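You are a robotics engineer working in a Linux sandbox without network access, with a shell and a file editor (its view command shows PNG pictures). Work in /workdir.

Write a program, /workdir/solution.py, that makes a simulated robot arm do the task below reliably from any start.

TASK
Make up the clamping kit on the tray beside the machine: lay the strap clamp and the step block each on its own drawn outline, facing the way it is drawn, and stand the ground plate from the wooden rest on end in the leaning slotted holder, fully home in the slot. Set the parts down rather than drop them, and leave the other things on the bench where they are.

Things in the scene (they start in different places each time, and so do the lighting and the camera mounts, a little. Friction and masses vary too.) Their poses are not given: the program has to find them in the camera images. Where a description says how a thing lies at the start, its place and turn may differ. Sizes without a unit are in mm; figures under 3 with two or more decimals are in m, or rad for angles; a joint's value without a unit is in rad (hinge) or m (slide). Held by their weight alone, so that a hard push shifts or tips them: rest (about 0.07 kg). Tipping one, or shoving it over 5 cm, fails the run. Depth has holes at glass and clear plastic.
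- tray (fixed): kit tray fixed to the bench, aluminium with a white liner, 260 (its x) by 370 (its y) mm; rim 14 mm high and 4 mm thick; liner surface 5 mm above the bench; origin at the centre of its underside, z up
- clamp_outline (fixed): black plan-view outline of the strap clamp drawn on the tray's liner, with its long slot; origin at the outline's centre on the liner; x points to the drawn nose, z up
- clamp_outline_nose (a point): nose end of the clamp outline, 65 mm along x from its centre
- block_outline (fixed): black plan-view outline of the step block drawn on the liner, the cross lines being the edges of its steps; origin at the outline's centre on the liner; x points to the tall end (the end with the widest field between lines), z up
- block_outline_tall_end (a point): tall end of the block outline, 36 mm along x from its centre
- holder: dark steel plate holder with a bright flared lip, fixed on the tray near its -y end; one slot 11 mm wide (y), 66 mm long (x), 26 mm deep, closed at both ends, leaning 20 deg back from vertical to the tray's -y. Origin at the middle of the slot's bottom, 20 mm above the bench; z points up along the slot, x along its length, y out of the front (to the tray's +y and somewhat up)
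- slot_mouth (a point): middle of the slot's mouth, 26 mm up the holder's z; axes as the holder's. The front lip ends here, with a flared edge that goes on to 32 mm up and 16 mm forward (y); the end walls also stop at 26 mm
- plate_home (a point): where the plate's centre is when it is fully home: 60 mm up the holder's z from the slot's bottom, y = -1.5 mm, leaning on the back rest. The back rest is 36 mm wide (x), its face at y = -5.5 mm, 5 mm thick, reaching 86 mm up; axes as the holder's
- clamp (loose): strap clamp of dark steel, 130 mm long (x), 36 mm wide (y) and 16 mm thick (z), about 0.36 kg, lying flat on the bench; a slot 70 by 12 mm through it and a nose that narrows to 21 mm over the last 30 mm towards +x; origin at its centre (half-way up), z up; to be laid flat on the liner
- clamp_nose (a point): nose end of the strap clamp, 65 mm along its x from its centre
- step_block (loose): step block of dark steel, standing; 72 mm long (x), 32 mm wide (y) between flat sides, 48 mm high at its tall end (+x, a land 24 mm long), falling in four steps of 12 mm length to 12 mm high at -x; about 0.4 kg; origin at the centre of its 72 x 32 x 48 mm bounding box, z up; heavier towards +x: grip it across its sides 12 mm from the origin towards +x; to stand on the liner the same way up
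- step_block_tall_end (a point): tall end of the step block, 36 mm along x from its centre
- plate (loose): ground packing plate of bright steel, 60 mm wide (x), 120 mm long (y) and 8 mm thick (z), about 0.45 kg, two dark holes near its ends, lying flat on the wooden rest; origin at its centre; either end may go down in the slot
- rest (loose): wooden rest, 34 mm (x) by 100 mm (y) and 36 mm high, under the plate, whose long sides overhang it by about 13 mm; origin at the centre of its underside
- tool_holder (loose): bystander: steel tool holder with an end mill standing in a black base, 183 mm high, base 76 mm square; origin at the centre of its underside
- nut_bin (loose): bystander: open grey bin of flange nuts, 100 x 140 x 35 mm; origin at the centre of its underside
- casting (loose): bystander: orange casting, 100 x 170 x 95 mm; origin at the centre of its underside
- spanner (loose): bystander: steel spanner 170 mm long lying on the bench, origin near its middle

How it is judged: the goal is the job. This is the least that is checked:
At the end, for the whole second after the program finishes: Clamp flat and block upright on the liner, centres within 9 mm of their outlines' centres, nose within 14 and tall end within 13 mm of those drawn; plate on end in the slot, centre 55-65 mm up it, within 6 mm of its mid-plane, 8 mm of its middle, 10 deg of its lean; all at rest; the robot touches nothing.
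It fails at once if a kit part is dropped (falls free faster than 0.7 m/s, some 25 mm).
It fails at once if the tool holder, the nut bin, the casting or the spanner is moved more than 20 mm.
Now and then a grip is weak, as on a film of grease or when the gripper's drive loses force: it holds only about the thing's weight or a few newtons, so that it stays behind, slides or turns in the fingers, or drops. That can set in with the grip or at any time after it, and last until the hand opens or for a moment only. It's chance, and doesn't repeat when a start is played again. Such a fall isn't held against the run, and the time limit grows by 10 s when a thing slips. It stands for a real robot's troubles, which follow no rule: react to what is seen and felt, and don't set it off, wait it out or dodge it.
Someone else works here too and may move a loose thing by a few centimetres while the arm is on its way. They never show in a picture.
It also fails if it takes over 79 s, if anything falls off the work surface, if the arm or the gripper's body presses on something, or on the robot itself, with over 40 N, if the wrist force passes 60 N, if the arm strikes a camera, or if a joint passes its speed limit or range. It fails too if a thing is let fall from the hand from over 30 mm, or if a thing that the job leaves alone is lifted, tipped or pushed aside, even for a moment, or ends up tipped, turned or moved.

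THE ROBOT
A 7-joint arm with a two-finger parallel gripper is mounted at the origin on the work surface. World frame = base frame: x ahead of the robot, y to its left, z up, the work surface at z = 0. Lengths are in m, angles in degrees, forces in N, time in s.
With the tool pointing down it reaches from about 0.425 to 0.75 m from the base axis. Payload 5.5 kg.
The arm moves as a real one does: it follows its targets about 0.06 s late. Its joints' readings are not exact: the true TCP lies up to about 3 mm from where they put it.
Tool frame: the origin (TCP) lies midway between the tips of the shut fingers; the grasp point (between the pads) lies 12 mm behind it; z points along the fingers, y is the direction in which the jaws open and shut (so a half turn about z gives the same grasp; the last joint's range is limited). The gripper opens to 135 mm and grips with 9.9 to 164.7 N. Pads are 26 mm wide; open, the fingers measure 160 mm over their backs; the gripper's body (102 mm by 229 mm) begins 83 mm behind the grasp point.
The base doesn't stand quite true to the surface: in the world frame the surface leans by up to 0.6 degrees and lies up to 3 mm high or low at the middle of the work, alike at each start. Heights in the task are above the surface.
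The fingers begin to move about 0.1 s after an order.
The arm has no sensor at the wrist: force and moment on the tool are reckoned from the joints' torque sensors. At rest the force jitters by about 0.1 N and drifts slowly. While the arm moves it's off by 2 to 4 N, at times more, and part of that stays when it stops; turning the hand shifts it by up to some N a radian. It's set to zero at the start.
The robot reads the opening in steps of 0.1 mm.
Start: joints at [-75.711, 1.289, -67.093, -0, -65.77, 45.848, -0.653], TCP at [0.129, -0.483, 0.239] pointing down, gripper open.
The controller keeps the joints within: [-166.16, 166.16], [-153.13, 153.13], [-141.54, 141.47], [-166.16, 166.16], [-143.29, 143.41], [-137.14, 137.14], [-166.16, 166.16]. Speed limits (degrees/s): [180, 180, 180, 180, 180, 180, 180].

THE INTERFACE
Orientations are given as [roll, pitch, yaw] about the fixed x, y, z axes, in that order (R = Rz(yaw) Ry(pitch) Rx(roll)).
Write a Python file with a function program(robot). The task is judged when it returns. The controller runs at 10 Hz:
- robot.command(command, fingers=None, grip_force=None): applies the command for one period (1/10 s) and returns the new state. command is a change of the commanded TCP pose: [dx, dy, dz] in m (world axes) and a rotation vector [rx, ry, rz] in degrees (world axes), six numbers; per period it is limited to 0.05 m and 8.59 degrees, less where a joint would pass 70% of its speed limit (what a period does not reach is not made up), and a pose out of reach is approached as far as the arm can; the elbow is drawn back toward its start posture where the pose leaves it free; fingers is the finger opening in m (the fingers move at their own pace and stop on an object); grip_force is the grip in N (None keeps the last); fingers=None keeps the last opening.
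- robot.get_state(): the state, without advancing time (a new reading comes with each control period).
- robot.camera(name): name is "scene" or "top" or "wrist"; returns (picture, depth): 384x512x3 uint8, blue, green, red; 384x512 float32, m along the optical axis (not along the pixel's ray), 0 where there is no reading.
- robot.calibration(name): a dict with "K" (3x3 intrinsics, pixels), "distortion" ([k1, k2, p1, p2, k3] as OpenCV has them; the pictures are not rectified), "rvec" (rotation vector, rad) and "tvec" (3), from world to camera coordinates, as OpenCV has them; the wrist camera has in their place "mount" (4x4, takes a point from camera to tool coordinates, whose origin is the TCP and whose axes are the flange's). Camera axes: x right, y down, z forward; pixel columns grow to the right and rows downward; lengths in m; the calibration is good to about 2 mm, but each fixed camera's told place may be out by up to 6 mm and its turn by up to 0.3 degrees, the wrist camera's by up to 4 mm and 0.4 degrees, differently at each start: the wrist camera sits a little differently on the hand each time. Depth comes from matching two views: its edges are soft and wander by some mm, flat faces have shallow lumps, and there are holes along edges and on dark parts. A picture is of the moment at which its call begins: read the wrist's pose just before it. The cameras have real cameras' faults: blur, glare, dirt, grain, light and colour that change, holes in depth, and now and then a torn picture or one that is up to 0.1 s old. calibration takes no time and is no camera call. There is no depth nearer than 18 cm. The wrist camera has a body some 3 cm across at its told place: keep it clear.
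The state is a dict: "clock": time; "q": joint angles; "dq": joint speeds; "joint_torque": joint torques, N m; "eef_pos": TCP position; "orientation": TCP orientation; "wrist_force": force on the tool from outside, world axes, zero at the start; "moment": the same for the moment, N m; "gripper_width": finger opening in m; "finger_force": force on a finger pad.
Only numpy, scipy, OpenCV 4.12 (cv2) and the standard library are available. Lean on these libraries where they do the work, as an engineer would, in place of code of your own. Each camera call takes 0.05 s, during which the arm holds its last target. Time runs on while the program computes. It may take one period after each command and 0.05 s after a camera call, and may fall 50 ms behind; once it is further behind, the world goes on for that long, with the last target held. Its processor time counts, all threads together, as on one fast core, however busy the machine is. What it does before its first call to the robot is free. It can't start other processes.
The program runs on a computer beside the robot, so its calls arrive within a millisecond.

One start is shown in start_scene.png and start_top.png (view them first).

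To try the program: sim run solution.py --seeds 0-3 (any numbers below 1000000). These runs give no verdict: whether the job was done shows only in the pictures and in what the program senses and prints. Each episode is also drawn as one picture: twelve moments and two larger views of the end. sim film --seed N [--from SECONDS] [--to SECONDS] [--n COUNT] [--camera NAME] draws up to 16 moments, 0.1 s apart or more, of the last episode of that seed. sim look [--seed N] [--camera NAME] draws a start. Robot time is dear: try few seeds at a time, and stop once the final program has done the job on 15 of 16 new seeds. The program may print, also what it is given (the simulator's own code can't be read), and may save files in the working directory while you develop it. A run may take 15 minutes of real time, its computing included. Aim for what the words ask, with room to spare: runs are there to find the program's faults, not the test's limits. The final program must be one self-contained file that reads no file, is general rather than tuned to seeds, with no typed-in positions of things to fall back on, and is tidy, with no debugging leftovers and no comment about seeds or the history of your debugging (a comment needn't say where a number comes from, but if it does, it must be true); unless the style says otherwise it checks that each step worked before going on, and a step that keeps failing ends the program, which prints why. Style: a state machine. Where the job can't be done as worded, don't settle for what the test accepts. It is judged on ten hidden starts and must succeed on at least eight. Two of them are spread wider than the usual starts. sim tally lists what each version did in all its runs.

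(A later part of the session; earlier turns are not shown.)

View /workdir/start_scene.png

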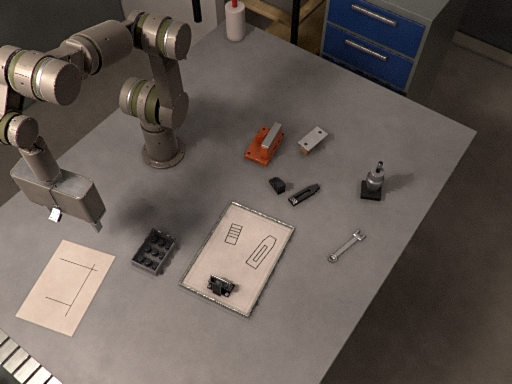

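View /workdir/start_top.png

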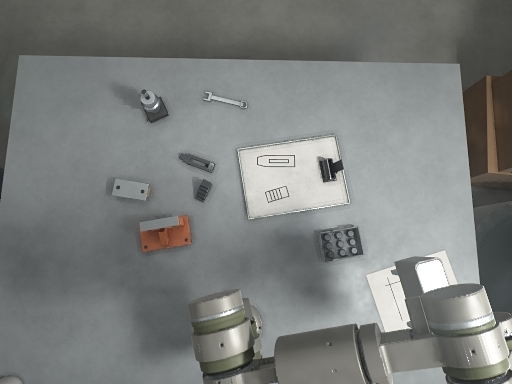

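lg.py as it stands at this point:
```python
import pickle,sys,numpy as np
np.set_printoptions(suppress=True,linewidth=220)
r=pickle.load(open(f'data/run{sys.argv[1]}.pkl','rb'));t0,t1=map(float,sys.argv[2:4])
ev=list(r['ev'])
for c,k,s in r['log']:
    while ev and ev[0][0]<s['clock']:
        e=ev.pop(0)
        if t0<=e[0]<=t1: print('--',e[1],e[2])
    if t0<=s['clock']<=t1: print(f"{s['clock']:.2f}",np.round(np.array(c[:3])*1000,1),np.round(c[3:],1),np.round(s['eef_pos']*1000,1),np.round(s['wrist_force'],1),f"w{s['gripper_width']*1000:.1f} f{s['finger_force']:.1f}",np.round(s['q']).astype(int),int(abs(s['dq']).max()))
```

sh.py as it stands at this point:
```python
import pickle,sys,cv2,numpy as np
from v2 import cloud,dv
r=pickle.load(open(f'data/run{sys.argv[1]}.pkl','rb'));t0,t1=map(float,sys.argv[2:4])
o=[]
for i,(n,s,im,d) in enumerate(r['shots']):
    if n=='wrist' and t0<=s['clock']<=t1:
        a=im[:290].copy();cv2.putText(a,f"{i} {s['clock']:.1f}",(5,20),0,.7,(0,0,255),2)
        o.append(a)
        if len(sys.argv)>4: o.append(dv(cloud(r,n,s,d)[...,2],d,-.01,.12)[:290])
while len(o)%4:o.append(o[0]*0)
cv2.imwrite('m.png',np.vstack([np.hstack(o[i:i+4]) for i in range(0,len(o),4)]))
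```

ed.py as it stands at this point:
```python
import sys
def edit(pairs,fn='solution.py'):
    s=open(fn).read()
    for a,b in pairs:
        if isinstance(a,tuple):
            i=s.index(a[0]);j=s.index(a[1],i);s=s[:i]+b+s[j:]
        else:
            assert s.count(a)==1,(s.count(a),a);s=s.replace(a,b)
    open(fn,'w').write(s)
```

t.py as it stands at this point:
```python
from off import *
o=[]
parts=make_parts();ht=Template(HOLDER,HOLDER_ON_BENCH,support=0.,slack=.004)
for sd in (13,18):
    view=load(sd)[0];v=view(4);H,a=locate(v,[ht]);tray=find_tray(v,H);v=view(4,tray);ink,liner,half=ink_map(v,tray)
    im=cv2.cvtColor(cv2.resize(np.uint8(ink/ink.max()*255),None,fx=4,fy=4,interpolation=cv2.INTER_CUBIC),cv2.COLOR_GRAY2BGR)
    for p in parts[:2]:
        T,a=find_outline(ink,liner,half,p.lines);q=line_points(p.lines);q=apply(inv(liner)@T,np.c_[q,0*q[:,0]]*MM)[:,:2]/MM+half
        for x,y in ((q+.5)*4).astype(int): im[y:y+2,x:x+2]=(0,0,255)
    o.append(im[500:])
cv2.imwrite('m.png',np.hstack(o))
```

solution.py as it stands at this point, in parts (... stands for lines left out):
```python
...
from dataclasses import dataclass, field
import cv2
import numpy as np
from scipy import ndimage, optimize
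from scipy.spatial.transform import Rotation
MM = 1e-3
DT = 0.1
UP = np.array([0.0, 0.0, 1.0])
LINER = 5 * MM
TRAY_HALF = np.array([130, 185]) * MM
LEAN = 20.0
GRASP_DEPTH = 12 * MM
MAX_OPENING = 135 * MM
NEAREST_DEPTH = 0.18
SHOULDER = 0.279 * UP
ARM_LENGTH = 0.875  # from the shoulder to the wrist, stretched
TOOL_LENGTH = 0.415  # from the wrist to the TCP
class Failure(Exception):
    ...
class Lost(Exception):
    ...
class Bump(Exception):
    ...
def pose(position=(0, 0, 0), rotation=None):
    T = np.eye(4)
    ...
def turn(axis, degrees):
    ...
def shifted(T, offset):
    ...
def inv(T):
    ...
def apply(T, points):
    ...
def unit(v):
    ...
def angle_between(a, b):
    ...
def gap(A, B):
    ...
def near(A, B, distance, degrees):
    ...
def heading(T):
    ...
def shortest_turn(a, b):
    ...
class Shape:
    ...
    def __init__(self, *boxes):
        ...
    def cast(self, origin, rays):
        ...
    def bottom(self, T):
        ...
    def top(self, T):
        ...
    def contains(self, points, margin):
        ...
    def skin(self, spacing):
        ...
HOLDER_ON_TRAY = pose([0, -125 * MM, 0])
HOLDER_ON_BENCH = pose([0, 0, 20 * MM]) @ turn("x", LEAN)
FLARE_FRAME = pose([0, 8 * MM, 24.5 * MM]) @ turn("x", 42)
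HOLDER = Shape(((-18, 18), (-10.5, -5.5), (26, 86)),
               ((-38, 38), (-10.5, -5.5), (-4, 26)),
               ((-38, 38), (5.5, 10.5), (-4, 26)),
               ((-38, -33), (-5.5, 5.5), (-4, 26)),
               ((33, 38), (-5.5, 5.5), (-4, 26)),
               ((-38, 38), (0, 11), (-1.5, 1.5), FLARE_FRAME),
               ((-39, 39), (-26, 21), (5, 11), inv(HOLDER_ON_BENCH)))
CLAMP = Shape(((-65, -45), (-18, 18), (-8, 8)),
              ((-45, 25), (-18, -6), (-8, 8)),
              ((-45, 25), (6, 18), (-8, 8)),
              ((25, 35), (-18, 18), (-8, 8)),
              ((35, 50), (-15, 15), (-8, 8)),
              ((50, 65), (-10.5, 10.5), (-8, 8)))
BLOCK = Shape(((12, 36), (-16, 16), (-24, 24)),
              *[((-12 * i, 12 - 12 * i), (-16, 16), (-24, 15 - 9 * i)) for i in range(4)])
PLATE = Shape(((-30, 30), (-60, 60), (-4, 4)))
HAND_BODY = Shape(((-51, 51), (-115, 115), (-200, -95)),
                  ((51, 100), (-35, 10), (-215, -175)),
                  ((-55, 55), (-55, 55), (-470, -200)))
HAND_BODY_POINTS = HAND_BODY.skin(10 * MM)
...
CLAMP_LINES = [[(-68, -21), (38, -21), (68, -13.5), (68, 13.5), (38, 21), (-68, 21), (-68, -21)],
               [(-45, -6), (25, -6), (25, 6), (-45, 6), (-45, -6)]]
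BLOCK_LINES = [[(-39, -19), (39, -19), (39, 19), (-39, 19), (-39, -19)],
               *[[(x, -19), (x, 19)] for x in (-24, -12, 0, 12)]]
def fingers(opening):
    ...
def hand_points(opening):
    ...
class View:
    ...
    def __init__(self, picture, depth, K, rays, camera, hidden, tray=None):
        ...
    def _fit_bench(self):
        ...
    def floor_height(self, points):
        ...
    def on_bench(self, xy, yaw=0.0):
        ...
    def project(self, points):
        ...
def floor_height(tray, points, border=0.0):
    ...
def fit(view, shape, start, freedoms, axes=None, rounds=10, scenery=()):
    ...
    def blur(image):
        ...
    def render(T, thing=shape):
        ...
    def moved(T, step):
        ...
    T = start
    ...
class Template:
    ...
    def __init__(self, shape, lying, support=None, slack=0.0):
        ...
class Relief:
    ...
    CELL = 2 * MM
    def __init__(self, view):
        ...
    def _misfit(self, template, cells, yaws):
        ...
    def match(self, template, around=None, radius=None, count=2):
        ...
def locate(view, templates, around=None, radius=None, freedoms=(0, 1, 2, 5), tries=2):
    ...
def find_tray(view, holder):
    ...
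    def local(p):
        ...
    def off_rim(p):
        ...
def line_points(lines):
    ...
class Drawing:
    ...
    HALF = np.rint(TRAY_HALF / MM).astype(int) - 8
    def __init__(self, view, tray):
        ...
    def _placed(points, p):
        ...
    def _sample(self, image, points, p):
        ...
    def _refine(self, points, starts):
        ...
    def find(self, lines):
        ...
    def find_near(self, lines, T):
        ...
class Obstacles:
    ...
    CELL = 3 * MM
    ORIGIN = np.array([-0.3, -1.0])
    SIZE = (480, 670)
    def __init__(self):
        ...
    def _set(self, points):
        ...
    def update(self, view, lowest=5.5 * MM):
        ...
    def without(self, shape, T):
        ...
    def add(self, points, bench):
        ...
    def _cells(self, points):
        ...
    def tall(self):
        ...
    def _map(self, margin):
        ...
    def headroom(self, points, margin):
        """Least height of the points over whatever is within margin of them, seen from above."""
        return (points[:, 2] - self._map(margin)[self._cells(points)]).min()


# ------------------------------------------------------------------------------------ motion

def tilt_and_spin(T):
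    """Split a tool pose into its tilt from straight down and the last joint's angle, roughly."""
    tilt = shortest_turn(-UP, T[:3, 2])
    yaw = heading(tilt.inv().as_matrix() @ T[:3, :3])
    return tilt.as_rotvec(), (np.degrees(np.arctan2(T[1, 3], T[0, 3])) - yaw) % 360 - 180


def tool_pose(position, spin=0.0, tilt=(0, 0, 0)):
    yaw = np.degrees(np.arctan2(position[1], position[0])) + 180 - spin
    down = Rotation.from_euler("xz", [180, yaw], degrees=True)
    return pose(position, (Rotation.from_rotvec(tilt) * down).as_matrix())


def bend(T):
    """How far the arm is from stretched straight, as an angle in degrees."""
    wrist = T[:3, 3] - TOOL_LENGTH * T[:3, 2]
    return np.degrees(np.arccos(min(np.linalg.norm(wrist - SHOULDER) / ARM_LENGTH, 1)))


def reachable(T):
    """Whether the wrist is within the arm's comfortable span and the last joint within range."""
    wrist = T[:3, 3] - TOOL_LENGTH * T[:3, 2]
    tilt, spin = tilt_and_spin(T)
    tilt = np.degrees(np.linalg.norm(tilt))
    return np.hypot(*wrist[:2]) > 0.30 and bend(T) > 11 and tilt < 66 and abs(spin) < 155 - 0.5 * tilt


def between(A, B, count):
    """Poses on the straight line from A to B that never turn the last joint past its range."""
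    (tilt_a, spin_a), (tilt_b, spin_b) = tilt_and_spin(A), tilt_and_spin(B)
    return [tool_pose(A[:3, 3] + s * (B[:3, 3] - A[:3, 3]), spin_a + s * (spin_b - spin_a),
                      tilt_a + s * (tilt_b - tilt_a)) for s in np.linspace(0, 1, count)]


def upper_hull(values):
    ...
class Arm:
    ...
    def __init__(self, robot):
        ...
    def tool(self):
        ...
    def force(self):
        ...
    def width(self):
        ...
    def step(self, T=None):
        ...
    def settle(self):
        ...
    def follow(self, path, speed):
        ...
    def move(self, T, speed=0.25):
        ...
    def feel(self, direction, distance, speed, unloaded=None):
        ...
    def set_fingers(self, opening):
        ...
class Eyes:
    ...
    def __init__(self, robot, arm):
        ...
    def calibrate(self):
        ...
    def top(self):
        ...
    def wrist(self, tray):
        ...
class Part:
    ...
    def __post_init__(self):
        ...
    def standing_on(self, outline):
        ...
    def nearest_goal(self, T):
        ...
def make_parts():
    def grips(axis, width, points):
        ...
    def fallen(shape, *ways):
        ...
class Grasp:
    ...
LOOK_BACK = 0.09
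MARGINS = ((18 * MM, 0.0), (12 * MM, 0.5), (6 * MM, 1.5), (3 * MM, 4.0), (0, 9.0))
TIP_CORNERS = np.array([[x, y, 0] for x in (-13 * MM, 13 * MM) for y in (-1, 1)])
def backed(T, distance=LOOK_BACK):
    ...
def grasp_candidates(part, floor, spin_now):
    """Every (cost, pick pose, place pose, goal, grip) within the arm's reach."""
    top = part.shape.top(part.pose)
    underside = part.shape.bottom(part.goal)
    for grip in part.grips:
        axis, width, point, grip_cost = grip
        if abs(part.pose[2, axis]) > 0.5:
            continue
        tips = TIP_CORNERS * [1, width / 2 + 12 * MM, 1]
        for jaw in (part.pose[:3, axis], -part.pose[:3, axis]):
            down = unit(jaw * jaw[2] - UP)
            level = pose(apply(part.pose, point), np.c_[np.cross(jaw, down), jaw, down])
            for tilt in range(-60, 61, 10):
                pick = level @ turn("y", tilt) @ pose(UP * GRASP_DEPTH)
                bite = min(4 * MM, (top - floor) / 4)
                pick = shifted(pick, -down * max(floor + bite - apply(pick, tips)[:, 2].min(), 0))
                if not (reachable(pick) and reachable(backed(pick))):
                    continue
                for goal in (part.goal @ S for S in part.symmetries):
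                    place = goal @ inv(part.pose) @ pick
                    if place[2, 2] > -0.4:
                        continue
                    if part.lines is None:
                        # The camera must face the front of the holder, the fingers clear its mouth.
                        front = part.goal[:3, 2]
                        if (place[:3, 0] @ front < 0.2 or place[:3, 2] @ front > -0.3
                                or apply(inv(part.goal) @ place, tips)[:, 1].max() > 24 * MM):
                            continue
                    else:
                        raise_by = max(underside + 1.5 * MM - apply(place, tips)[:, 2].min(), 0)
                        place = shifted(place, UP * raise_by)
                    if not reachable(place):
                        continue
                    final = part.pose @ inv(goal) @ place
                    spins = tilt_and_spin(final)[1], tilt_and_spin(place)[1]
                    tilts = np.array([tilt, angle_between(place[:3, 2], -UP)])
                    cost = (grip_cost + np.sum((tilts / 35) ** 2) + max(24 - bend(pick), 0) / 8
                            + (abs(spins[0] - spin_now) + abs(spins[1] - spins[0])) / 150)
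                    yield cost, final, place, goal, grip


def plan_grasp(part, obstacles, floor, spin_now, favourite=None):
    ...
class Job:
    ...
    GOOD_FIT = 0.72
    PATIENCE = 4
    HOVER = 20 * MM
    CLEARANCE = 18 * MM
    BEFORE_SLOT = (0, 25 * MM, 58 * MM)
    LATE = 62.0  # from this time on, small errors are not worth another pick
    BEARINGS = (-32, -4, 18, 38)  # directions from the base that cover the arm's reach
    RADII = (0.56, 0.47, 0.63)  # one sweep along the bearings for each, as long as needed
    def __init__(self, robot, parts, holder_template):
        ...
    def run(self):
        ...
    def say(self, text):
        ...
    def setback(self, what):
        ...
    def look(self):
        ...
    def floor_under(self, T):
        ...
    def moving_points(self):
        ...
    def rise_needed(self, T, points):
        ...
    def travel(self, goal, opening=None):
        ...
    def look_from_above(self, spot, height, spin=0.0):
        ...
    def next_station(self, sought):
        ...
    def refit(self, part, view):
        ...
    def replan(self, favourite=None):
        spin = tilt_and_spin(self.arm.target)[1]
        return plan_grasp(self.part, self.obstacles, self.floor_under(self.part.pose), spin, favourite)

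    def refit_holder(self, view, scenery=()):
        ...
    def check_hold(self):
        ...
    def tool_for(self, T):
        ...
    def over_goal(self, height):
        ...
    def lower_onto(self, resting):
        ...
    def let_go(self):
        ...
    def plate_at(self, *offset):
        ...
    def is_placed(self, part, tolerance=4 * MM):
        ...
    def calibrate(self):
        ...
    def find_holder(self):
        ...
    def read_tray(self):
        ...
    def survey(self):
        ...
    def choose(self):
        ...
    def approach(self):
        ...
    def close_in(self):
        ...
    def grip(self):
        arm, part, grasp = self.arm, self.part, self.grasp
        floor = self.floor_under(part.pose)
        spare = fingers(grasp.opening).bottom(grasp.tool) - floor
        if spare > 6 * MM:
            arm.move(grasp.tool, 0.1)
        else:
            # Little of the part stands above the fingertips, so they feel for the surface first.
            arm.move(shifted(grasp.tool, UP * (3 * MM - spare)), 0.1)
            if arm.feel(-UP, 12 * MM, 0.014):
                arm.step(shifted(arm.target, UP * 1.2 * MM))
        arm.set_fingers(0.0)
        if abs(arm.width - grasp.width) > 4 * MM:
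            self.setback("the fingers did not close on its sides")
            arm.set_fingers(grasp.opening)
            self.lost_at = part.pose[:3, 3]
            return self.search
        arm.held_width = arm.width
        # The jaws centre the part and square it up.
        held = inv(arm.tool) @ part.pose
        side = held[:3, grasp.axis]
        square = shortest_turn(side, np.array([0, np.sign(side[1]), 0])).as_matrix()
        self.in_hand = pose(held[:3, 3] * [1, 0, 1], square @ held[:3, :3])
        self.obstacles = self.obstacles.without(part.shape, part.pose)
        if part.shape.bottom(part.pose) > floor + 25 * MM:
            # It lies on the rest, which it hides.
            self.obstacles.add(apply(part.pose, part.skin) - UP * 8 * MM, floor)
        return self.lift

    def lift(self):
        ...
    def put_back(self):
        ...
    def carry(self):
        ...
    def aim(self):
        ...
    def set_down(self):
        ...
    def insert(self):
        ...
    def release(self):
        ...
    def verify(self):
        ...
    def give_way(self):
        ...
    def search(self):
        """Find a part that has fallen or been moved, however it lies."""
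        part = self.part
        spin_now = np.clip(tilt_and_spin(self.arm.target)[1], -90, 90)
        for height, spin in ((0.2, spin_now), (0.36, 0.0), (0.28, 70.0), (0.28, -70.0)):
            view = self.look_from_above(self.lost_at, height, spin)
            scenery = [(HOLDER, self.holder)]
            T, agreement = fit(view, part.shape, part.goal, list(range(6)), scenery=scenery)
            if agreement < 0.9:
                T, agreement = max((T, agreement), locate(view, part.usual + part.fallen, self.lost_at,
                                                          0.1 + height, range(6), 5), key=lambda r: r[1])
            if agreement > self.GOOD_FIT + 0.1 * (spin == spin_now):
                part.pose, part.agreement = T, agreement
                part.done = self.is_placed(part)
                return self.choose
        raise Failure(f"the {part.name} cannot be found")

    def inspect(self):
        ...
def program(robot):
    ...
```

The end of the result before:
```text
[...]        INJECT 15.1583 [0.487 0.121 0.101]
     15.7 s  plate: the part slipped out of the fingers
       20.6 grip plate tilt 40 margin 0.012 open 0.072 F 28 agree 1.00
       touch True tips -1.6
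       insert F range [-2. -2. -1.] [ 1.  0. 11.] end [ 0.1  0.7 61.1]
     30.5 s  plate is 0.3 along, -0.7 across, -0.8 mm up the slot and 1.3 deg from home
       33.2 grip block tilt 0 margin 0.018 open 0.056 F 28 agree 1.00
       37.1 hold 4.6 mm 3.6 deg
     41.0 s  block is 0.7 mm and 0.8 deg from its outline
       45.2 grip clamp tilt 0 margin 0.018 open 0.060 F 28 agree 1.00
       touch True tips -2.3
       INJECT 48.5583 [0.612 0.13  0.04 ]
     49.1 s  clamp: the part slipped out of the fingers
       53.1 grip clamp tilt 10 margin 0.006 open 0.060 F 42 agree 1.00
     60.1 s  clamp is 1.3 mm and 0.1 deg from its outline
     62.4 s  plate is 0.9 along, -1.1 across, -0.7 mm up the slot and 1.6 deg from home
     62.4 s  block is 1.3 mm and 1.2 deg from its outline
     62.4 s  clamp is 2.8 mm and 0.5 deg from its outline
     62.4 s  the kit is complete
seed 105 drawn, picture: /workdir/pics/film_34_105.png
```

```bash
cd /workdir; python3 lg.py 104 44.3 46.2 | cut -c1-110; python3 lg.py 100 21.9 23.5| cut -c1-110;  python3 - <<'E'
import pickle,numpy as np
for sd,t0,t1 in ((104,50.5,55),(100,53,58),(105,35,38)):
    r=pickle.load(open(f'data/run{sd}.pkl','rb'))
    print(sd,[(round(s['clock'],1),round(s['gripper_width']*1000,1),round(s['finger_force'])) for c,k,s in r['log'] if t0<s['clock']<t1])
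E
python3 sh.py 100 52 60; cp m.png m1.png;python3 sh.py 104 50 58; python3 -c "
import cv2,numpy as np
cv2.imwrite('m.png',np.vstack([cv2.imread('m1.png'),cv2.imread('m.png')]))"
```

View /workdir/m.png

```text
44.38 [-0.1 -0.  -1.3] [0. 0. 0.] [598.1 103.9   7.4] [-0.6 -1.2  0.2] w60.0 f0.0 [  9  21 -74   0 -53  32 145
44.48 [ 0.   0.  -1.3] [0. 0. 0.] [598.3 104.    6.5] [-0.6 -0.5  0.3] w60.0 f0.0 [  9  21 -74   0 -53  32 145
44.58 [ 0.   0.  -1.3] [0. 0. 0.] [598.3 103.9   5.2] [-0.7 -0.5 -0.1] w60.0 f0.0 [  9  21 -74   0 -53  32 145
44.68 [ 0.   0.  -1.3] [0. 0. 0.] [598.2 104.5   3.8] [-0.3 -0.5 -0.1] w60.0 f0.0 [  9  21 -74   0 -53  32 145
44.78 [ 0.   0.  -1.3] [0. 0. 0.] [598.2 104.6   2.5] [-0.3 -1.  -0.6] w60.0 f0.0 [  9  21 -74   0 -53  32 145
44.88 [ 0.   0.  -1.3] [0. 0. 0.] [598.1 104.6   1.7] [-4.5 -0.9 13.4] w60.0 f7.0 [  9  21 -74   0 -53  32 145
44.98 [0. 0. 2.] [0. 0. 0.] [598.2 104.6   1.7] [-4.2 -1.2 12.5] w60.0 f6.5 [  9  21 -74   0 -53  32 145] 0
45.08 [0.  0.  1.2] [0. 0. 0.] [598.2 104.6   1.7] [-4.3 -1.1 12.9] w60.0 f6.7 [  9  21 -74   0 -53  32 145] 0
45.18 [0. 0. 0.] [0. 0. 0.] [598.2 104.6   1.7] [-4.3 -1.1 12.7] w60.0 f6.6 [  9  21 -74   0 -53  32 145] 0
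45.28 [0. 0. 0.] [0. 0. 0.] [598.4 104.3   1.7] [ 3.  -4.2  5. ] w47.5 f2.8 [  9  21 -74   0 -53  32 145] 0
45.38 [0. 0. 0.] [0. 0. 0.] [598.3 104.3   1.6] [ 0.9 -3.1  5.1] w35.9 f29.7 [  9  21 -74   0 -53  32 145] 0
45.48 [0. 0. 0.] [0. 0. 0.] [598.3 104.3   1.7] [ 0.9 -2.7  4.2] w35.9 f29.6 [  9  21 -74   0 -53  32 145] 0
-- lift clamp
45.58 [0.  0.  1.1] [-0.  0.  0.] [598.3 104.3   1.6] [ 0.2 -1.4  5.1] w35.9 f29.5 [  9  21 -74   0 -53  32 14
45.68 [0.  0.  3.3] [0. 0. 0.] [598.3 104.3   1.7] [ 0.2 -1.4  5. ] w35.9 f29.4 [  9  21 -74   0 -53  32 145] 
45.78 [0.  0.  5.6] [0. 0. 0.] [598.8 104.5   2.9] [ 0.8 -1.6 -3.9] w35.9 f28.0 [  9  21 -74   0 -53  32 145] 
45.88 [0.  0.  5.6] [0. 0. 0.] [597.  104.1   9.1] [-0.4 -1.9 -3.4] w35.8 f28.0 [  9  21 -74   0 -53  33 145] 
45.98 [0.  0.  3.3] [0. 0. 0.] [597.9 104.1  16.7] [  3.  -12.5  34.7] w30.7 f34.6 [  9  20 -73   0 -53  33 14
46.08 [-0.2 -1.1 -2.5] [-0.   0.2 -0. ] [599.1 104.3  20. ] [-0.2 -0.8 -0.1] w4.2 f0.0 [  9  20 -73   0 -53  3
-- give_way clamp
46.18 [0.  0.  2.3] [0. 0. 0.] [598.5 103.7  20.8] [-0.5 -0.9 -0.2] w0.5 f0.0 [  9  20 -73   0 -53  34 145] 2
21.96 [ 0.   0.  -1.3] [0. 0. 0.] [ 534.  -312.2   18. ] [-0.7  1.7 -0.5] w84.0 f0.0 [-51  40 -54  24 -51  53 
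22.06 [ 0.   0.  -1.3] [0. 0. 0.] [ 534.1 -312.4   17.4] [-0.5  1.7 -0.4] w84.0 f0.0 [-51  40 -54  24 -51  53 
22.16 [ 0.   0.  -1.3] [0. 0. 0.] [ 534.3 -312.6   16.8] [-0.7  1.7 -0.5] w84.0 f0.0 [-51  40 -54  24 -51  53 
22.26 [ 0.   0.  -1.3] [0. 0. 0.] [ 534.2 -312.6   15.5] [-0.7  1.5 -0.5] w84.0 f0.0 [-51  41 -54  24 -51  53 
22.36 [ 0.   0.  -1.3] [0. 0. 0.] [ 534.  -312.3   14.1] [-0.7 -3.7 24. ] w84.0 f12.3 [-51  41 -54  24 -51  53
22.46 [ 0.  -0.1  4.5] [0. 0. 0.] [ 534.  -312.3   14. ] [-0.7 -3.9 25.3] w84.0 f12.8 [-51  41 -54  24 -51  53
22.56 [0.  0.  1.2] [0. 0. 0.] [ 534.  -312.2   14. ] [-0.6 -3.9 25.2] w84.0 f12.9 [-51  41 -54  24 -51  53  5
22.66 [0. 0. 0.] [0. 0. 0.] [ 534.  -312.2   14.1] [-0.6 -3.9 25.2] w84.0 f12.9 [-51  41 -54  24 -51  53  54] 
22.76 [0. 0. 0.] [0. 0. 0.] [ 533.8 -311.9   14.1] [ 0.1  0.7 23.4] w71.8 f11.9 [-51  41 -54  24 -51  53  54] 
22.86 [0. 0. 0.] [0. 0. 0.] [ 533.6 -311.8   14.1] [-0.1  0.2 22.9] w59.6 f30.2 [-51  41 -54  24 -51  53  54] 
22.96 [0. 0. 0.] [0. 0. 0.] [ 533.6 -311.8   14.1] [ 0.   0.1 23. ] w59.6 f30.2 [-51  41 -54  24 -51  53  54] 
-- lift plate
23.06 [0.  0.  1.1] [ 0. -0.  0.] [ 533.6 -311.7   14.1] [ 0.7  0.  22. ] w59.6 f27.4 [-51  41 -54  24 -51  53
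23.16 [0.  0.  3.3] [0. 0. 0.] [ 533.3 -311.5   14.4] [-0.   1.3  6.2] w59.6 f20.9 [-51  41 -54  24 -51  53  5
23.26 [0.  0.  5.6] [0. 0. 0.] [ 533.2 -311.4   15.5] [ 0.1  1.4 -3.3] w59.2 f23.7 [-51  41 -54  24 -51  53  5
23.36 [0.  0.  5.6] [0. 0. 0.] [ 532.3 -311.    21.5] [-0.9  4.8  4.2] w51.2 f1.3 [-51  40 -53  24 -51  54  55
-- give_way plate
23.46 [0.  0.  2.3] [0. 0. 0.] [ 532.4 -311.7   28.3] [-1.4  1.  -0.4] w12.5 f0.0 [-51  40 -53  24 -51  54  55
104 [(50.6, 35.9, 28), (50.7, 35.9, 28), (50.8, 35.9, 28), (50.9, 35.9, 28), (51.0, 35.9, 28), (51.1, 35.9, 28), (51.2, 35.9, 28), (51.3, 35.9, 28), (51.4, 35.9, 28), (51.5, 35.9, 28), (51.6, 35.9, 28), (51.7, 35.9, 28), (51.8, 35.9, 28), (51.9, 35.9, 28), (52.0, 35.9, 28), (52.1, 35.9, 28), (52.2, 35.9, 28), (52.3, 35.9, 28), (52.4, 35.9, 28), (52.5, 35.8, 28), (52.6, 35.8, 28), (52.7, 35.8, 28), (52.8, 35.8, 28), (52.9, 35.8, 28), (53.0, 35.8, 28), (53.1, 35.8, 28), (53.2, 35.8, 28), (53.3, 35.8, 28), (53.5, 35.8, 28), (53.6, 35.8, 28), (53.7, 35.8, 28), (53.8, 35.8, 28), (53.9, 35.8, 28), (54.0, 35.8, 28), (54.1, 35.8, 28), (54.2, 35.8, 28), (54.3, 35.8, 28), (54.4, 35.8, 28), (54.5, 35.8, 28), (54.6, 35.8, 28), (54.7, 35.8, 28), (54.8, 35.8, 28), (54.9, 35.8, 28)]
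100 [(53.0, 35.8, 42), (53.1, 35.8, 42), (53.2, 35.8, 42), (53.3, 35.8, 42), (53.4, 35.8, 42), (53.5, 35.8, 42), (53.6, 35.8, 42), (53.7, 35.8, 42), (53.8, 35.8, 42), (53.9, 35.8, 42), (54.0, 35.8, 42), (54.1, 35.8, 42), (54.2, 35.8, 42), (54.3, 35.8, 42), (54.4, 35.8, 42), (54.5, 35.8, 42), (54.6, 35.8, 42), (54.7, 35.8, 42), (54.8, 35.8, 42), (54.9, 35.8, 42), (55.0, 35.8, 42), (55.1, 35.8, 42), (55.2, 35.8, 42), (55.3, 35.8, 42), (55.4, 35.8, 42), (55.5, 35.8, 42), (55.6, 35.8, 42), (55.8, 35.8, 42), (55.9, 35.8, 42), (56.0, 35.9, 28), (56.1, 35.8, 42), (56.2, 35.8, 42), (56.3, 35.8, 42), (56.4, 35.8, 42), (56.5, 35.8, 42), (56.6, 35.8, 42), (56.7, 35.8, 42), (56.8, 35.8, 42), (56.9, 35.8, 42), (57.0, 35.8, 42), (57.1, 35.8, 42), (57.2, 35.8, 42), (57.3, 35.8, 42), (57.4, 35.8, 42), (57.5, 35.8, 42), (57.6, 35.8, 42), (57.7, 35.8, 42), (57.8, 35.8, 42), (57.9, 35.8, 42)]
105 [(35.1, 31.9, 28), (35.2, 31.9, 28), (35.3, 31.9, 28), (35.4, 31.9, 28), (35.5, 31.9, 28), (35.6, 31.9, 28), (35.7, 31.9, 28), (35.8, 31.9, 28), (35.9, 31.9, 28), (36.0, 31.9, 28), (36.1, 31.9, 28), (36.2, 31.9, 28), (36.3, 31.9, 28), (36.4, 31.9, 28), (36.5, 31.8, 28), (36.6, 31.8, 28), (36.7, 31.8, 28), (36.8, 31.8, 28), (36.9, 31.8, 28), (37.0, 31.8, 28), (37.1, 31.8, 28), (37.3, 31.8, 28), (37.4, 31.8, 28), (37.5, 31.8, 28), (37.6, 31.8, 28), (37.7, 31.8, 28), (37.8, 31.8, 28), (37.9, 31.8, 28), (38.0, 31.8, 28)]
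```

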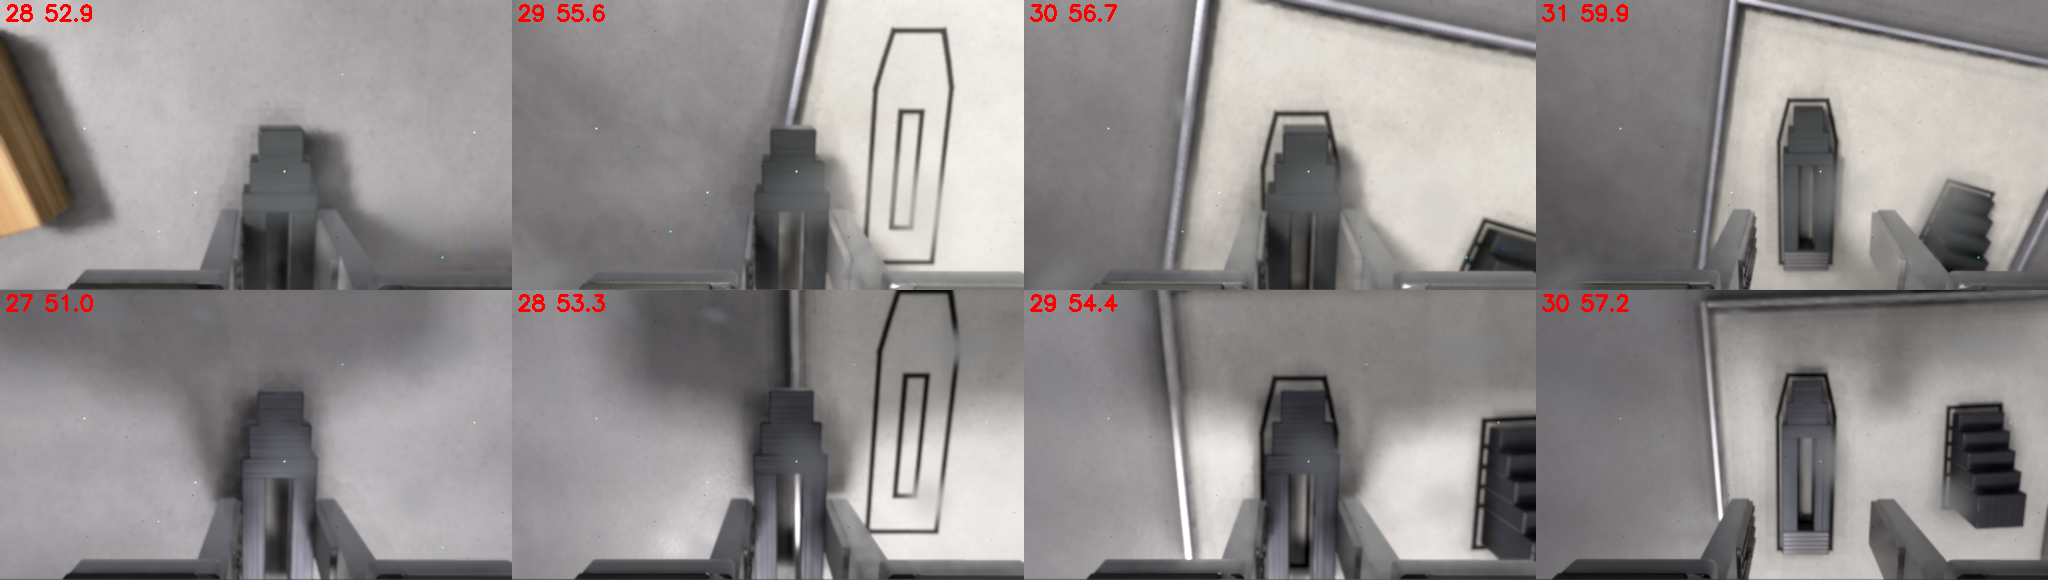

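```bash
cd /workdir; python3 - <<'E'
from ed import edit
edit([
("""                bite = min(4 * MM, (top - floor) / 4)
                pick = shifted(pick, -down * max(floor + bite - apply(pick, tips)[:, 2].min(), 0))
""","""                pick = shifted(pick, -down * max(floor - apply(pick, tips)[:, 2].min(), 0))
"""),
("    top = part.shape.top(part.pose)\n",""),
("max(underside + 1.5 * MM - apply","max(underside - apply"),
("arm.move(shifted(grasp.tool, UP * (3 * MM - spare)), 0.1)","arm.move(shifted(grasp.tool, UP * (2 * MM - spare)), 0.1)"),
])
E
cat > synth.py <<'E'
from solution import *
import sys,collections,time
rng=np.random.default_rng(int(sys.argv[1]));U=rng.uniform
def cyl(r,z0,z1): return [((-r*.92,r*.92),(-r*.4,r*.4),(z0,z1),turn('z',a)) for a in (0,45,90,135)]
TH=Shape(((-38,38),(-38,38),(0,22)),*cyl(31,22,98),*cyl(24,98,133),*cyl(8,133,183))
CA=Shape(((-50,50),(-85,85),(0,18)),((22,50),(-70,70),(0,95)),((-30,22),(-8,8),(0,60)))
REST=Shape(((-17,17),(-50,50),(0,36)))
RIM=Shape(((-130,130),(-185,-181),(0,14)),((-130,130),(181,185),(0,14)),((-130,-126),(-185,185),(0,14)),((126,130),(-185,185),(0,14)))
P=lambda x,y,z,a:pose([x,y,z])@turn('z',a)
def foot(sh,T): return cv2.minAreaRect((apply(T,sh.corners)[:,:2]*1000).astype(np.float32))
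def hit(a,b): return cv2.rotatedRectangleIntersection((a[0],(a[1][0]+20,a[1][1]+20),a[2]),b)[0]>0
parts=make_parts();plate,block,clamp=parts;res=collections.Counter()
for n in range(int(sys.argv[2])):
    while 1:
        tray=P(U(.43,.63),U(-.32,-.1),0,U(-20,20))
        things=[(RIM,tray),(TH,P(U(.63,.77),U(.25,.42),0,U(0,90))),(CA,P(U(.26,.38),U(.22,.42),0,U(-35,35))),(PLATE,P(U(.38,.62),U(.2,.42),.04,U(-28,28))),(BLOCK,P(U(.41,.69),U(.02,.29),.024,U(0,360))),(CLAMP,P(U(.41,.69),U(.02,.29),.008,U(0,360)))]
        f=[foot(*t) for t in things]
        if not any(hit(f[i],f[j]) for i in range(6) for j in range(i)) and all(np.hypot(*t[1][:2,3])<.74 for t in things[3:]): break
    holder=tray@HOLDER_ON_TRAY@HOLDER_ON_BENCH
    for p,t in zip(parts,things[3:]): p.pose=t[1];p.done=False
    plate.goal=holder@pose(UP*.06)@turn('x',-90);s=rng.choice([-1,1])
    block.goal=tray@P(s*.062,U(.04,.075),.029,-90+U(-20,20));clamp.goal=tray@P(-s*.06,U(.04,.075),.013,90+U(-20,20))
    fixed=things[:3]+[(HOLDER,holder),(REST,shifted(plate.pose,-UP*.04))];ms=[]
    while not all(p.done for p in parts):
        o=Obstacles();o.tray=tray
        pts=np.vstack([apply(T,sh.skin(.003)) for sh,T in fixed+[(p.shape,p.pose) for p in parts]]);o.add(pts[pts[:,2]>.006],0)
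        plans=[]
        for p in parts:
            if not p.done:
                g=plan_grasp(p,o,0,0)
                if g:
                    plans.append((p,g))
                    if g.margin>=.012:break
        if not plans:
            ms.append(-1);print('none',[(p.name,p.pose[:2,3].round(3),round(heading(p.pose))) for p in parts if not p.done],'TH',things[1][1][:2,3].round(3),'CA',things[2][1][:2,3].round(3),round(heading(things[2][1])),'tray',tray[:2,3].round(3));break
        p,g=max(plans,key=lambda x:min(x[1].margin,.012));ms.append(round(g.margin*1000));p.pose=g.goal;p.done=True
        if g.margin<.006: print('tight',p.name,g.margin)
    res[min(ms)]+=1
print(sorted(res.items()))
E
for i in 1 2 3 4; do OMP_NUM_THREADS=1 OPENBLAS_NUM_THREADS=1 python3 synth.py $i 80 & done; wait
```

```text
tight plate 0.003
none [('plate', array([0.513, 0.373]), -23)] TH [0.669 0.395] CA [0.368 0.272] 13 tray [ 0.621 -0.157]
[(-1, 1), (3, 1), (6, 9), (12, 22), (18, 47)]
none [('plate', array([0.536, 0.414]), -20)] TH [0.68  0.407] CA [0.267 0.337] -21 tray [ 0.435 -0.237]
none [('plate', array([0.528, 0.363]), -25)] TH [0.649 0.387] CA [0.305 0.245] -24 tray [ 0.432 -0.217]
none [('plate', array([0.606, 0.398]), -24)] TH [0.691 0.335] CA [0.341 0.39 ] -14 tray [ 0.481 -0.108]
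none [('plate', array([0.567, 0.393]), -24)] TH [0.71 0.39] CA [0.268 0.246] -2 tray [ 0.625 -0.111]
tight block 0
none [('plate', array([0.464, 0.395]), -14)] TH [0.683 0.348] CA [0.353 0.409] -13 tray [ 0.517 -0.18 ]
none [('plate', array([0.601, 0.396]), -27)] TH [0.753 0.298] CA [0.262 0.416] -26 tray [ 0.509 -0.289]
[(-1, 6), (0, 1), (6, 9), (12, 21), (18, 43)]
none [('plate', array([0.603, 0.392]), -20)] TH [0.704 0.312] CA [0.285 0.332] 19 tray [ 0.434 -0.284]
none [('plate', array([0.515, 0.368]), -27)] TH [0.638 0.415] CA [0.306 0.269] 11 tray [ 0.499 -0.294]
none [('plate', array([0.499, 0.316]), -27)] TH [0.635 0.323] CA [0.288 0.382] -27 tray [ 0.574 -0.15 ]
none [('plate', array([0.605, 0.417]), -7)] TH [0.694 0.347] CA [0.311 0.282] 11 tray [ 0.489 -0.216]
tight clamp 0.003
[(-1, 4), (3, 1), (6, 9), (12, 22), (18, 44)]
none [('plate', array([0.611, 0.411]), -5)] TH [0.736 0.334] CA [0.336 0.372] -30 tray [ 0.622 -0.301]
tight plate 0.003
none [('clamp', array([0.625, 0.286]), 109)] TH [0.696 0.32 ] CA [0.283 0.386] 27 tray [ 0.547 -0.222]
[(-1, 2), (3, 1), (6, 9), (12, 25), (18, 43)]
```

```bash
cd /workdir; python3 - <<'E'
s=open('synth.py').read()
s=s.replace("            ms.append(-1);","""            p=[p for p in parts if not p.done][0];oo=o.without(p.shape,p.pose);rows=[]
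            for cost,pick,place,goal,grip in grasp_candidates(p,0,0):
                hp=hand_points(grip[1]+.012)
                rows.append((round(1000*min(oo.headroom(apply(backed(pick,s*.09),hp),.003) for s in (0,.3,.65,1))),round(1000*oo.headroom(apply(pick,hp),.003)),round(angle_between(pick[:3,2],-UP)*np.sign(-pick[1,2])),round(grip[2][1]*1000)))
            print(sorted(set(r[2] for r in rows)),sorted(rows)[-3:],sorted(rows,key=lambda r:r[1])[-2:])
            ms.append(-1);""")
open('synth2.py','w').write(s)
E
for i in 1 2 3 4; do OMP_NUM_THREADS=1 OPENBLAS_NUM_THREADS=1 python3 synth2.py $i 80 > o$i & done; wait; cat o1 o2 o3 o4; rm o?
```

```text
[-20] [(-72, -72, -20, -20), (-69, -69, -20, -30), (-65, -65, -20, -40)] [(-69, -69, -20, -30), (-65, -65, -20, -40)]
none [('plate', array([0.603, 0.392]), -20)] TH [0.704 0.312] CA [0.285 0.332] 19 tray [ 0.434 -0.284]
[20, 30] [(-84, -84, 20, 20), (-84, -84, 20, 30), (-84, -84, 20, 40)] [(-84, -84, 20, 30), (-84, -84, 20, 40)]
none [('plate', array([0.515, 0.368]), -27)] TH [0.638 0.415] CA [0.306 0.269] 11 tray [ 0.499 -0.294]
[20, 30] [(-81, -81, 20, 30), (-80, -80, 30, 40), (-75, -75, 20, 40)] [(-80, -80, 30, 40), (-75, -75, 20, 40)]
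none [('plate', array([0.499, 0.316]), -27)] TH [0.635 0.323] CA [0.288 0.382] -27 tray [ 0.574 -0.15 ]
[-50, -40, -30, -20] [(-72, -72, -40, -40), (-72, -72, -20, -40), (-67, -67, -50, -40)] [(-72, -72, -40, -40), (-67, -67, -50, -40)]
none [('plate', array([0.605, 0.417]), -7)] TH [0.694 0.347] CA [0.311 0.282] 11 tray [ 0.489 -0.216]
tight clamp 0.003
[(-1, 4), (3, 1), (6, 9), (12, 22), (18, 44)]
tight plate 0.003
[20, 30] [(-81, -81, 20, 20), (-78, -78, 20, 30), (-75, -75, 20, 40)] [(-78, -78, 20, 30), (-75, -75, 20, 40)]
none [('plate', array([0.513, 0.373]), -23)] TH [0.669 0.395] CA [0.368 0.272] 13 tray [ 0.621 -0.157]
[(-1, 1), (3, 1), (6, 9), (12, 22), (18, 47)]
[-50, -40, -30, -20] [(-72, -72, -40, -40), (-72, -72, -20, -40), (-67, -67, -50, -40)] [(-72, -72, -40, -40), (-67, -67, -50, -40)]
none [('plate', array([0.611, 0.411]), -5)] TH [0.736 0.334] CA [0.336 0.372] -30 tray [ 0.622 -0.301]
tight plate 0.003
[-60, -50, -40, -30, -20, -10, 0, 10, 20, 30, 40, 50, 60] [(-19, -19, -30, 0), (-18, -18, 50, 0), (-18, -18, 50, 0)] [(-18, -18, 50, 0), (-18, -18, 50, 0)]
none [('clamp', array([0.625, 0.286]), 109)] TH [0.696 0.32 ] CA [0.283 0.386] 27 tray [ 0.547 -0.222]
[(-1, 2), (3, 1), (6, 9), (12, 25), (18, 43)]
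[20] [(-75, -75, 20, 0), (-72, -72, 20, 10), (-69, -69, 20, 20)] [(-72, -72, 20, 10), (-69, -69, 20, 20)]
none [('plate', array([0.536, 0.414]), -20)] TH [0.68  0.407] CA [0.267 0.337] -21 tray [ 0.435 -0.237]
[20, 30] [(-84, -84, 20, 20), (-81, -81, 20, 30), (-78, -78, 20, 40)] [(-81, -81, 20, 30), (-78, -78, 20, 40)]
none [('plate', array([0.528, 0.363]), -25)] TH [0.649 0.387] CA [0.305 0.245] -24 tray [ 0.432 -0.217]
[] [] []
none [('plate', array([0.606, 0.398]), -24)] TH [0.691 0.335] CA [0.341 0.39 ] -14 tray [ 0.481 -0.108]
[20] [(-81, -81, 20, 0), (-78, -78, 20, 10)] [(-81, -81, 20, 0), (-78, -78, 20, 10)]
none [('plate', array([0.567, 0.393]), -24)] TH [0.71 0.39] CA [0.268 0.246] -2 tray [ 0.625 -0.111]
tight block 0
[-20, 20, 30] [(-19, -19, 20, 30), (-15, -15, 20, 40), (-14, -14, 30, 40)] [(-15, -15, 20, 40), (-14, -14, 30, 40)]
none [('plate', array([0.464, 0.395]), -14)] TH [0.683 0.348] CA [0.353 0.409] -13 tray [ 0.517 -0.18 ]
[] [] []
none [('plate', array([0.601, 0.396]), -27)] TH [0.753 0.298] CA [0.262 0.416] -26 tray [ 0.509 -0.289]
[(-1, 6), (0, 1), (6, 9), (12, 21), (18, 43)]
```

```bash
cd /workdir; cat > t.py <<'E'
from solution import *
import pickle,glob
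def q7(T,k,pitch):
    a=T[:3,2];w=T[:3,3]-(0.415+k)*a
    f=unit(np.r_[unit(w[:2]),pitch]);y=unit(np.cross(f,a));x=np.cross(y,a)
    return np.degrees(np.arctan2(T[:3,0]@y,T[:3,0]@x))
Ts=[];Q=[]
for fn in glob.glob('data/run*.pkl'):
    for c,k,s in pickle.load(open(fn,'rb'))['log'][::7]:
        Ts.append(pose(s['eef_pos'],Rotation.from_euler('xyz',s['orientation'],degrees=True).as_matrix()));Q.append(s['q'])
for s in pickle.load(open('data/probe0.pkl','rb'))[2][::3]:
        Ts.append(pose(s['eef_pos'],Rotation.from_euler('xyz',s['orientation'],degrees=True).as_matrix()));Q.append(s['q'])
Q=np.array(Q);print(Q.min(0).round(),Q.max(0).round())
e=np.array([tilt_and_spin(T)[1] for T in Ts])-Q[:,6];print(e.min(),e.max())
for k in (0,.04,.08,.12):
  for p in (-.2,0,.2):
    e=np.array([q7(T,k,p) for T in Ts])-Q[:,6];print(k,p,e.min().round(1),e.max().round(1),e.std().round(2))
E
python3 t.py
```

```text
[ -75.  -34. -112.  -55.  -73.    6. -130.] [103.  67. -12.  48. -23. 103. 151.]
-59.01607809510324 53.129048529702445
0 -0.2 -16.4 12.5 2.98
0 0 -25.5 20.1 5.37
0 0.2 -34.2 28.9 8.5
0.04 -0.2 -14.2 12.2 2.75
0.04 0 -23.2 18.3 4.59
0.04 0.2 -31.9 27.1 7.61
0.08 -0.2 -13.8 14.0 2.85
0.08 0 -20.9 16.5 3.89
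0.08 0.2 -29.6 25.4 6.75
0.12 -0.2 -15.5 15.7 3.24
0.12 0 -18.6 14.6 3.35
0.12 0.2 -27.3 23.6 5.93
```

```bash
cd /workdir; cat >> t.py <<'E'
def q7b(T,p):
    a=T[:3,2];w=T[:3,3]-(0.415+p[0])*a-SHOULDER
    el=np.arctan2(w[2],np.hypot(*w[:2]))-np.radians(p[1]+p[2]*bend(T))
    f=np.r_[unit(w[:2])*np.cos(el),np.sin(el)];y=unit(np.cross(f,a));x=np.cross(y,a)
    return np.degrees(np.arctan2(T[:3,0]@y,T[:3,0]@x))
r=optimize.least_squares(lambda p:np.array([q7b(T,p) for T in Ts])-Q[:,6],[.08,0,.5]);print(r.x,r.fun.min(),r.fun.max(),r.fun.std())
for p in ([0,0,.5],[.05,0,.5],[.05,0,.6],[.06,0,.45]):
    e=np.array([q7b(T,p) for T in Ts])-Q[:,6];print(p,e.min(),e.max())
E
python3 t.py | tail -5
```

```text
[ 0.02138898 -7.49995561  0.79887461] -1.3039141928214235 2.220102581288806 0.3586431386853475
[0, 0, 0.5] -7.937925937030087 6.794172400399944
[0.05, 0, 0.5] -8.682128039293588 6.205034471599788
[0.05, 0, 0.6] -3.8403726375370866 2.5148898100537806
[0.06, 0, 0.45] -11.10931629854582 8.082135695712935
```

```bash
cd /workdir; python3 - <<'E'
from ed import edit
edit([
(("def tilt_and_spin(","def tool_pose("),'''def bend(T):
    """How far the arm is from stretched straight, as an angle in degrees."""
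    wrist = T[:3, 3] - TOOL_LENGTH * T[:3, 2]
    return np.degrees(np.arccos(min(np.linalg.norm(wrist - SHOULDER) / ARM_LENGTH, 1)))


def last_joint(T):
    """The last joint's angle at a tool pose, from a fit of how the forearm slopes to the wrist."""
    wrist = T[:3, 3] - (TOOL_LENGTH + 0.02) * T[:3, 2] - SHOULDER
    slope = np.arctan2(wrist[2], np.hypot(*wrist[:2])) - np.radians(0.8 * bend(T) - 7.5)
    forearm = np.r_[unit(wrist[:2]) * np.cos(slope), np.sin(slope)] @ T[:3, :3]
    return np.degrees(np.arctan2(forearm[1], -forearm[0]))


def tilt_and_spin(T):
    """Split a tool pose into its tilt from straight down and its spin, wound as the last joint is."""
    tilt = shortest_turn(-UP, T[:3, 2])
    yaw = heading(tilt.inv().as_matrix() @ T[:3, :3])
    joint = last_joint(T)
    return tilt.as_rotvec(), joint + (np.degrees(np.arctan2(T[1, 3], T[0, 3])) - yaw - joint) % 360 - 180


'''),
(("def bend(T):\n    \"\"\"How far the arm is from stretched straight, as an angle in degrees.\"\"\"\n    wrist = T[:3, 3] - TOOL_LENGTH * T[:3, 2]\n    return np.degrees(np.arccos(min(np.linalg.norm(wrist - SHOULDER) / ARM_LENGTH, 1)))\n\n\ndef reachable","def between("),'''def reachable(T):
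    """Whether the wrist is within the arm's comfortable span and the last joint within range."""
    wrist = T[:3, 3] - TOOL_LENGTH * T[:3, 2]
    return (np.hypot(*wrist[:2]) > 0.30 and bend(T) > 11 and angle_between(T[:3, 2], -UP) < 66
            and abs(last_joint(T)) < 154)


'''),
("spins = tilt_and_spin(final)[1], tilt_and_spin(place)[1]","spins = last_joint(final), last_joint(place)"),
("        spin = tilt_and_spin(self.arm.target)[1]\n        return plan","        spin = last_joint(self.arm.target)\n        return plan"),
("np.clip(tilt_and_spin(self.arm.target)[1], -90, 90)","np.clip(last_joint(self.arm.target), -90, 90)"),
])
E
sed -i '/^for k in/,$d' t.py; echo 'e=np.array([last_joint(T) for T in Ts])-Q[:,6];print(e.min(),e.max()); print(max(gap(tool_pose(T[:3,3],*tilt_and_spin(T)[::-1]),T)[1] for T in Ts))' >> t.py; python3 t.py
for i in 1 2 3 4; do OMP_NUM_THREADS=1 OPENBLAS_NUM_THREADS=1 python3 synth2.py $i 80 > o$i & done; wait; cat o1 o2 o3 o4; rm o?
```

```text
[ -75.  -34. -112.  -55.  -73.    6. -130.] [103.  67. -12.  48. -23. 103. 151.]
-59.01607809510324 53.129048529702445
-1.3691193136512112 2.2289733587605554
2.699869328381916e-06
tight plate 0
tight clamp 0.003
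[(0, 1), (3, 1), (6, 7), (12, 27), (18, 44)]
[(6, 10), (12, 24), (18, 46)]
tight plate 0
[-60, -50, -40, -30, -20, -10, 0, 10, 20, 30, 40, 50, 60] [(-19, -19, -30, 0), (-18, -18, 50, 0), (-18, -18, 50, 0)] [(-18, -18, 50, 0), (-18, -18, 50, 0)]
none [('clamp', array([0.625, 0.286]), 109)] TH [0.696 0.32 ] CA [0.283 0.386] 27 tray [ 0.547 -0.222]
[(-1, 1), (0, 1), (6, 8), (12, 26), (18, 44)]
[-60, -50, -40, -30, -20, 20, 30] [(-19, -19, 20, 30), (-15, -15, 20, 40), (-14, -14, 30, 40)] [(-15, -15, 20, 40), (-14, -14, 30, 40)]
none [('plate', array([0.464, 0.395]), -14)] TH [0.683 0.348] CA [0.353 0.409] -13 tray [ 0.517 -0.18 ]
[(-1, 1), (6, 12), (12, 22), (18, 45)]
```

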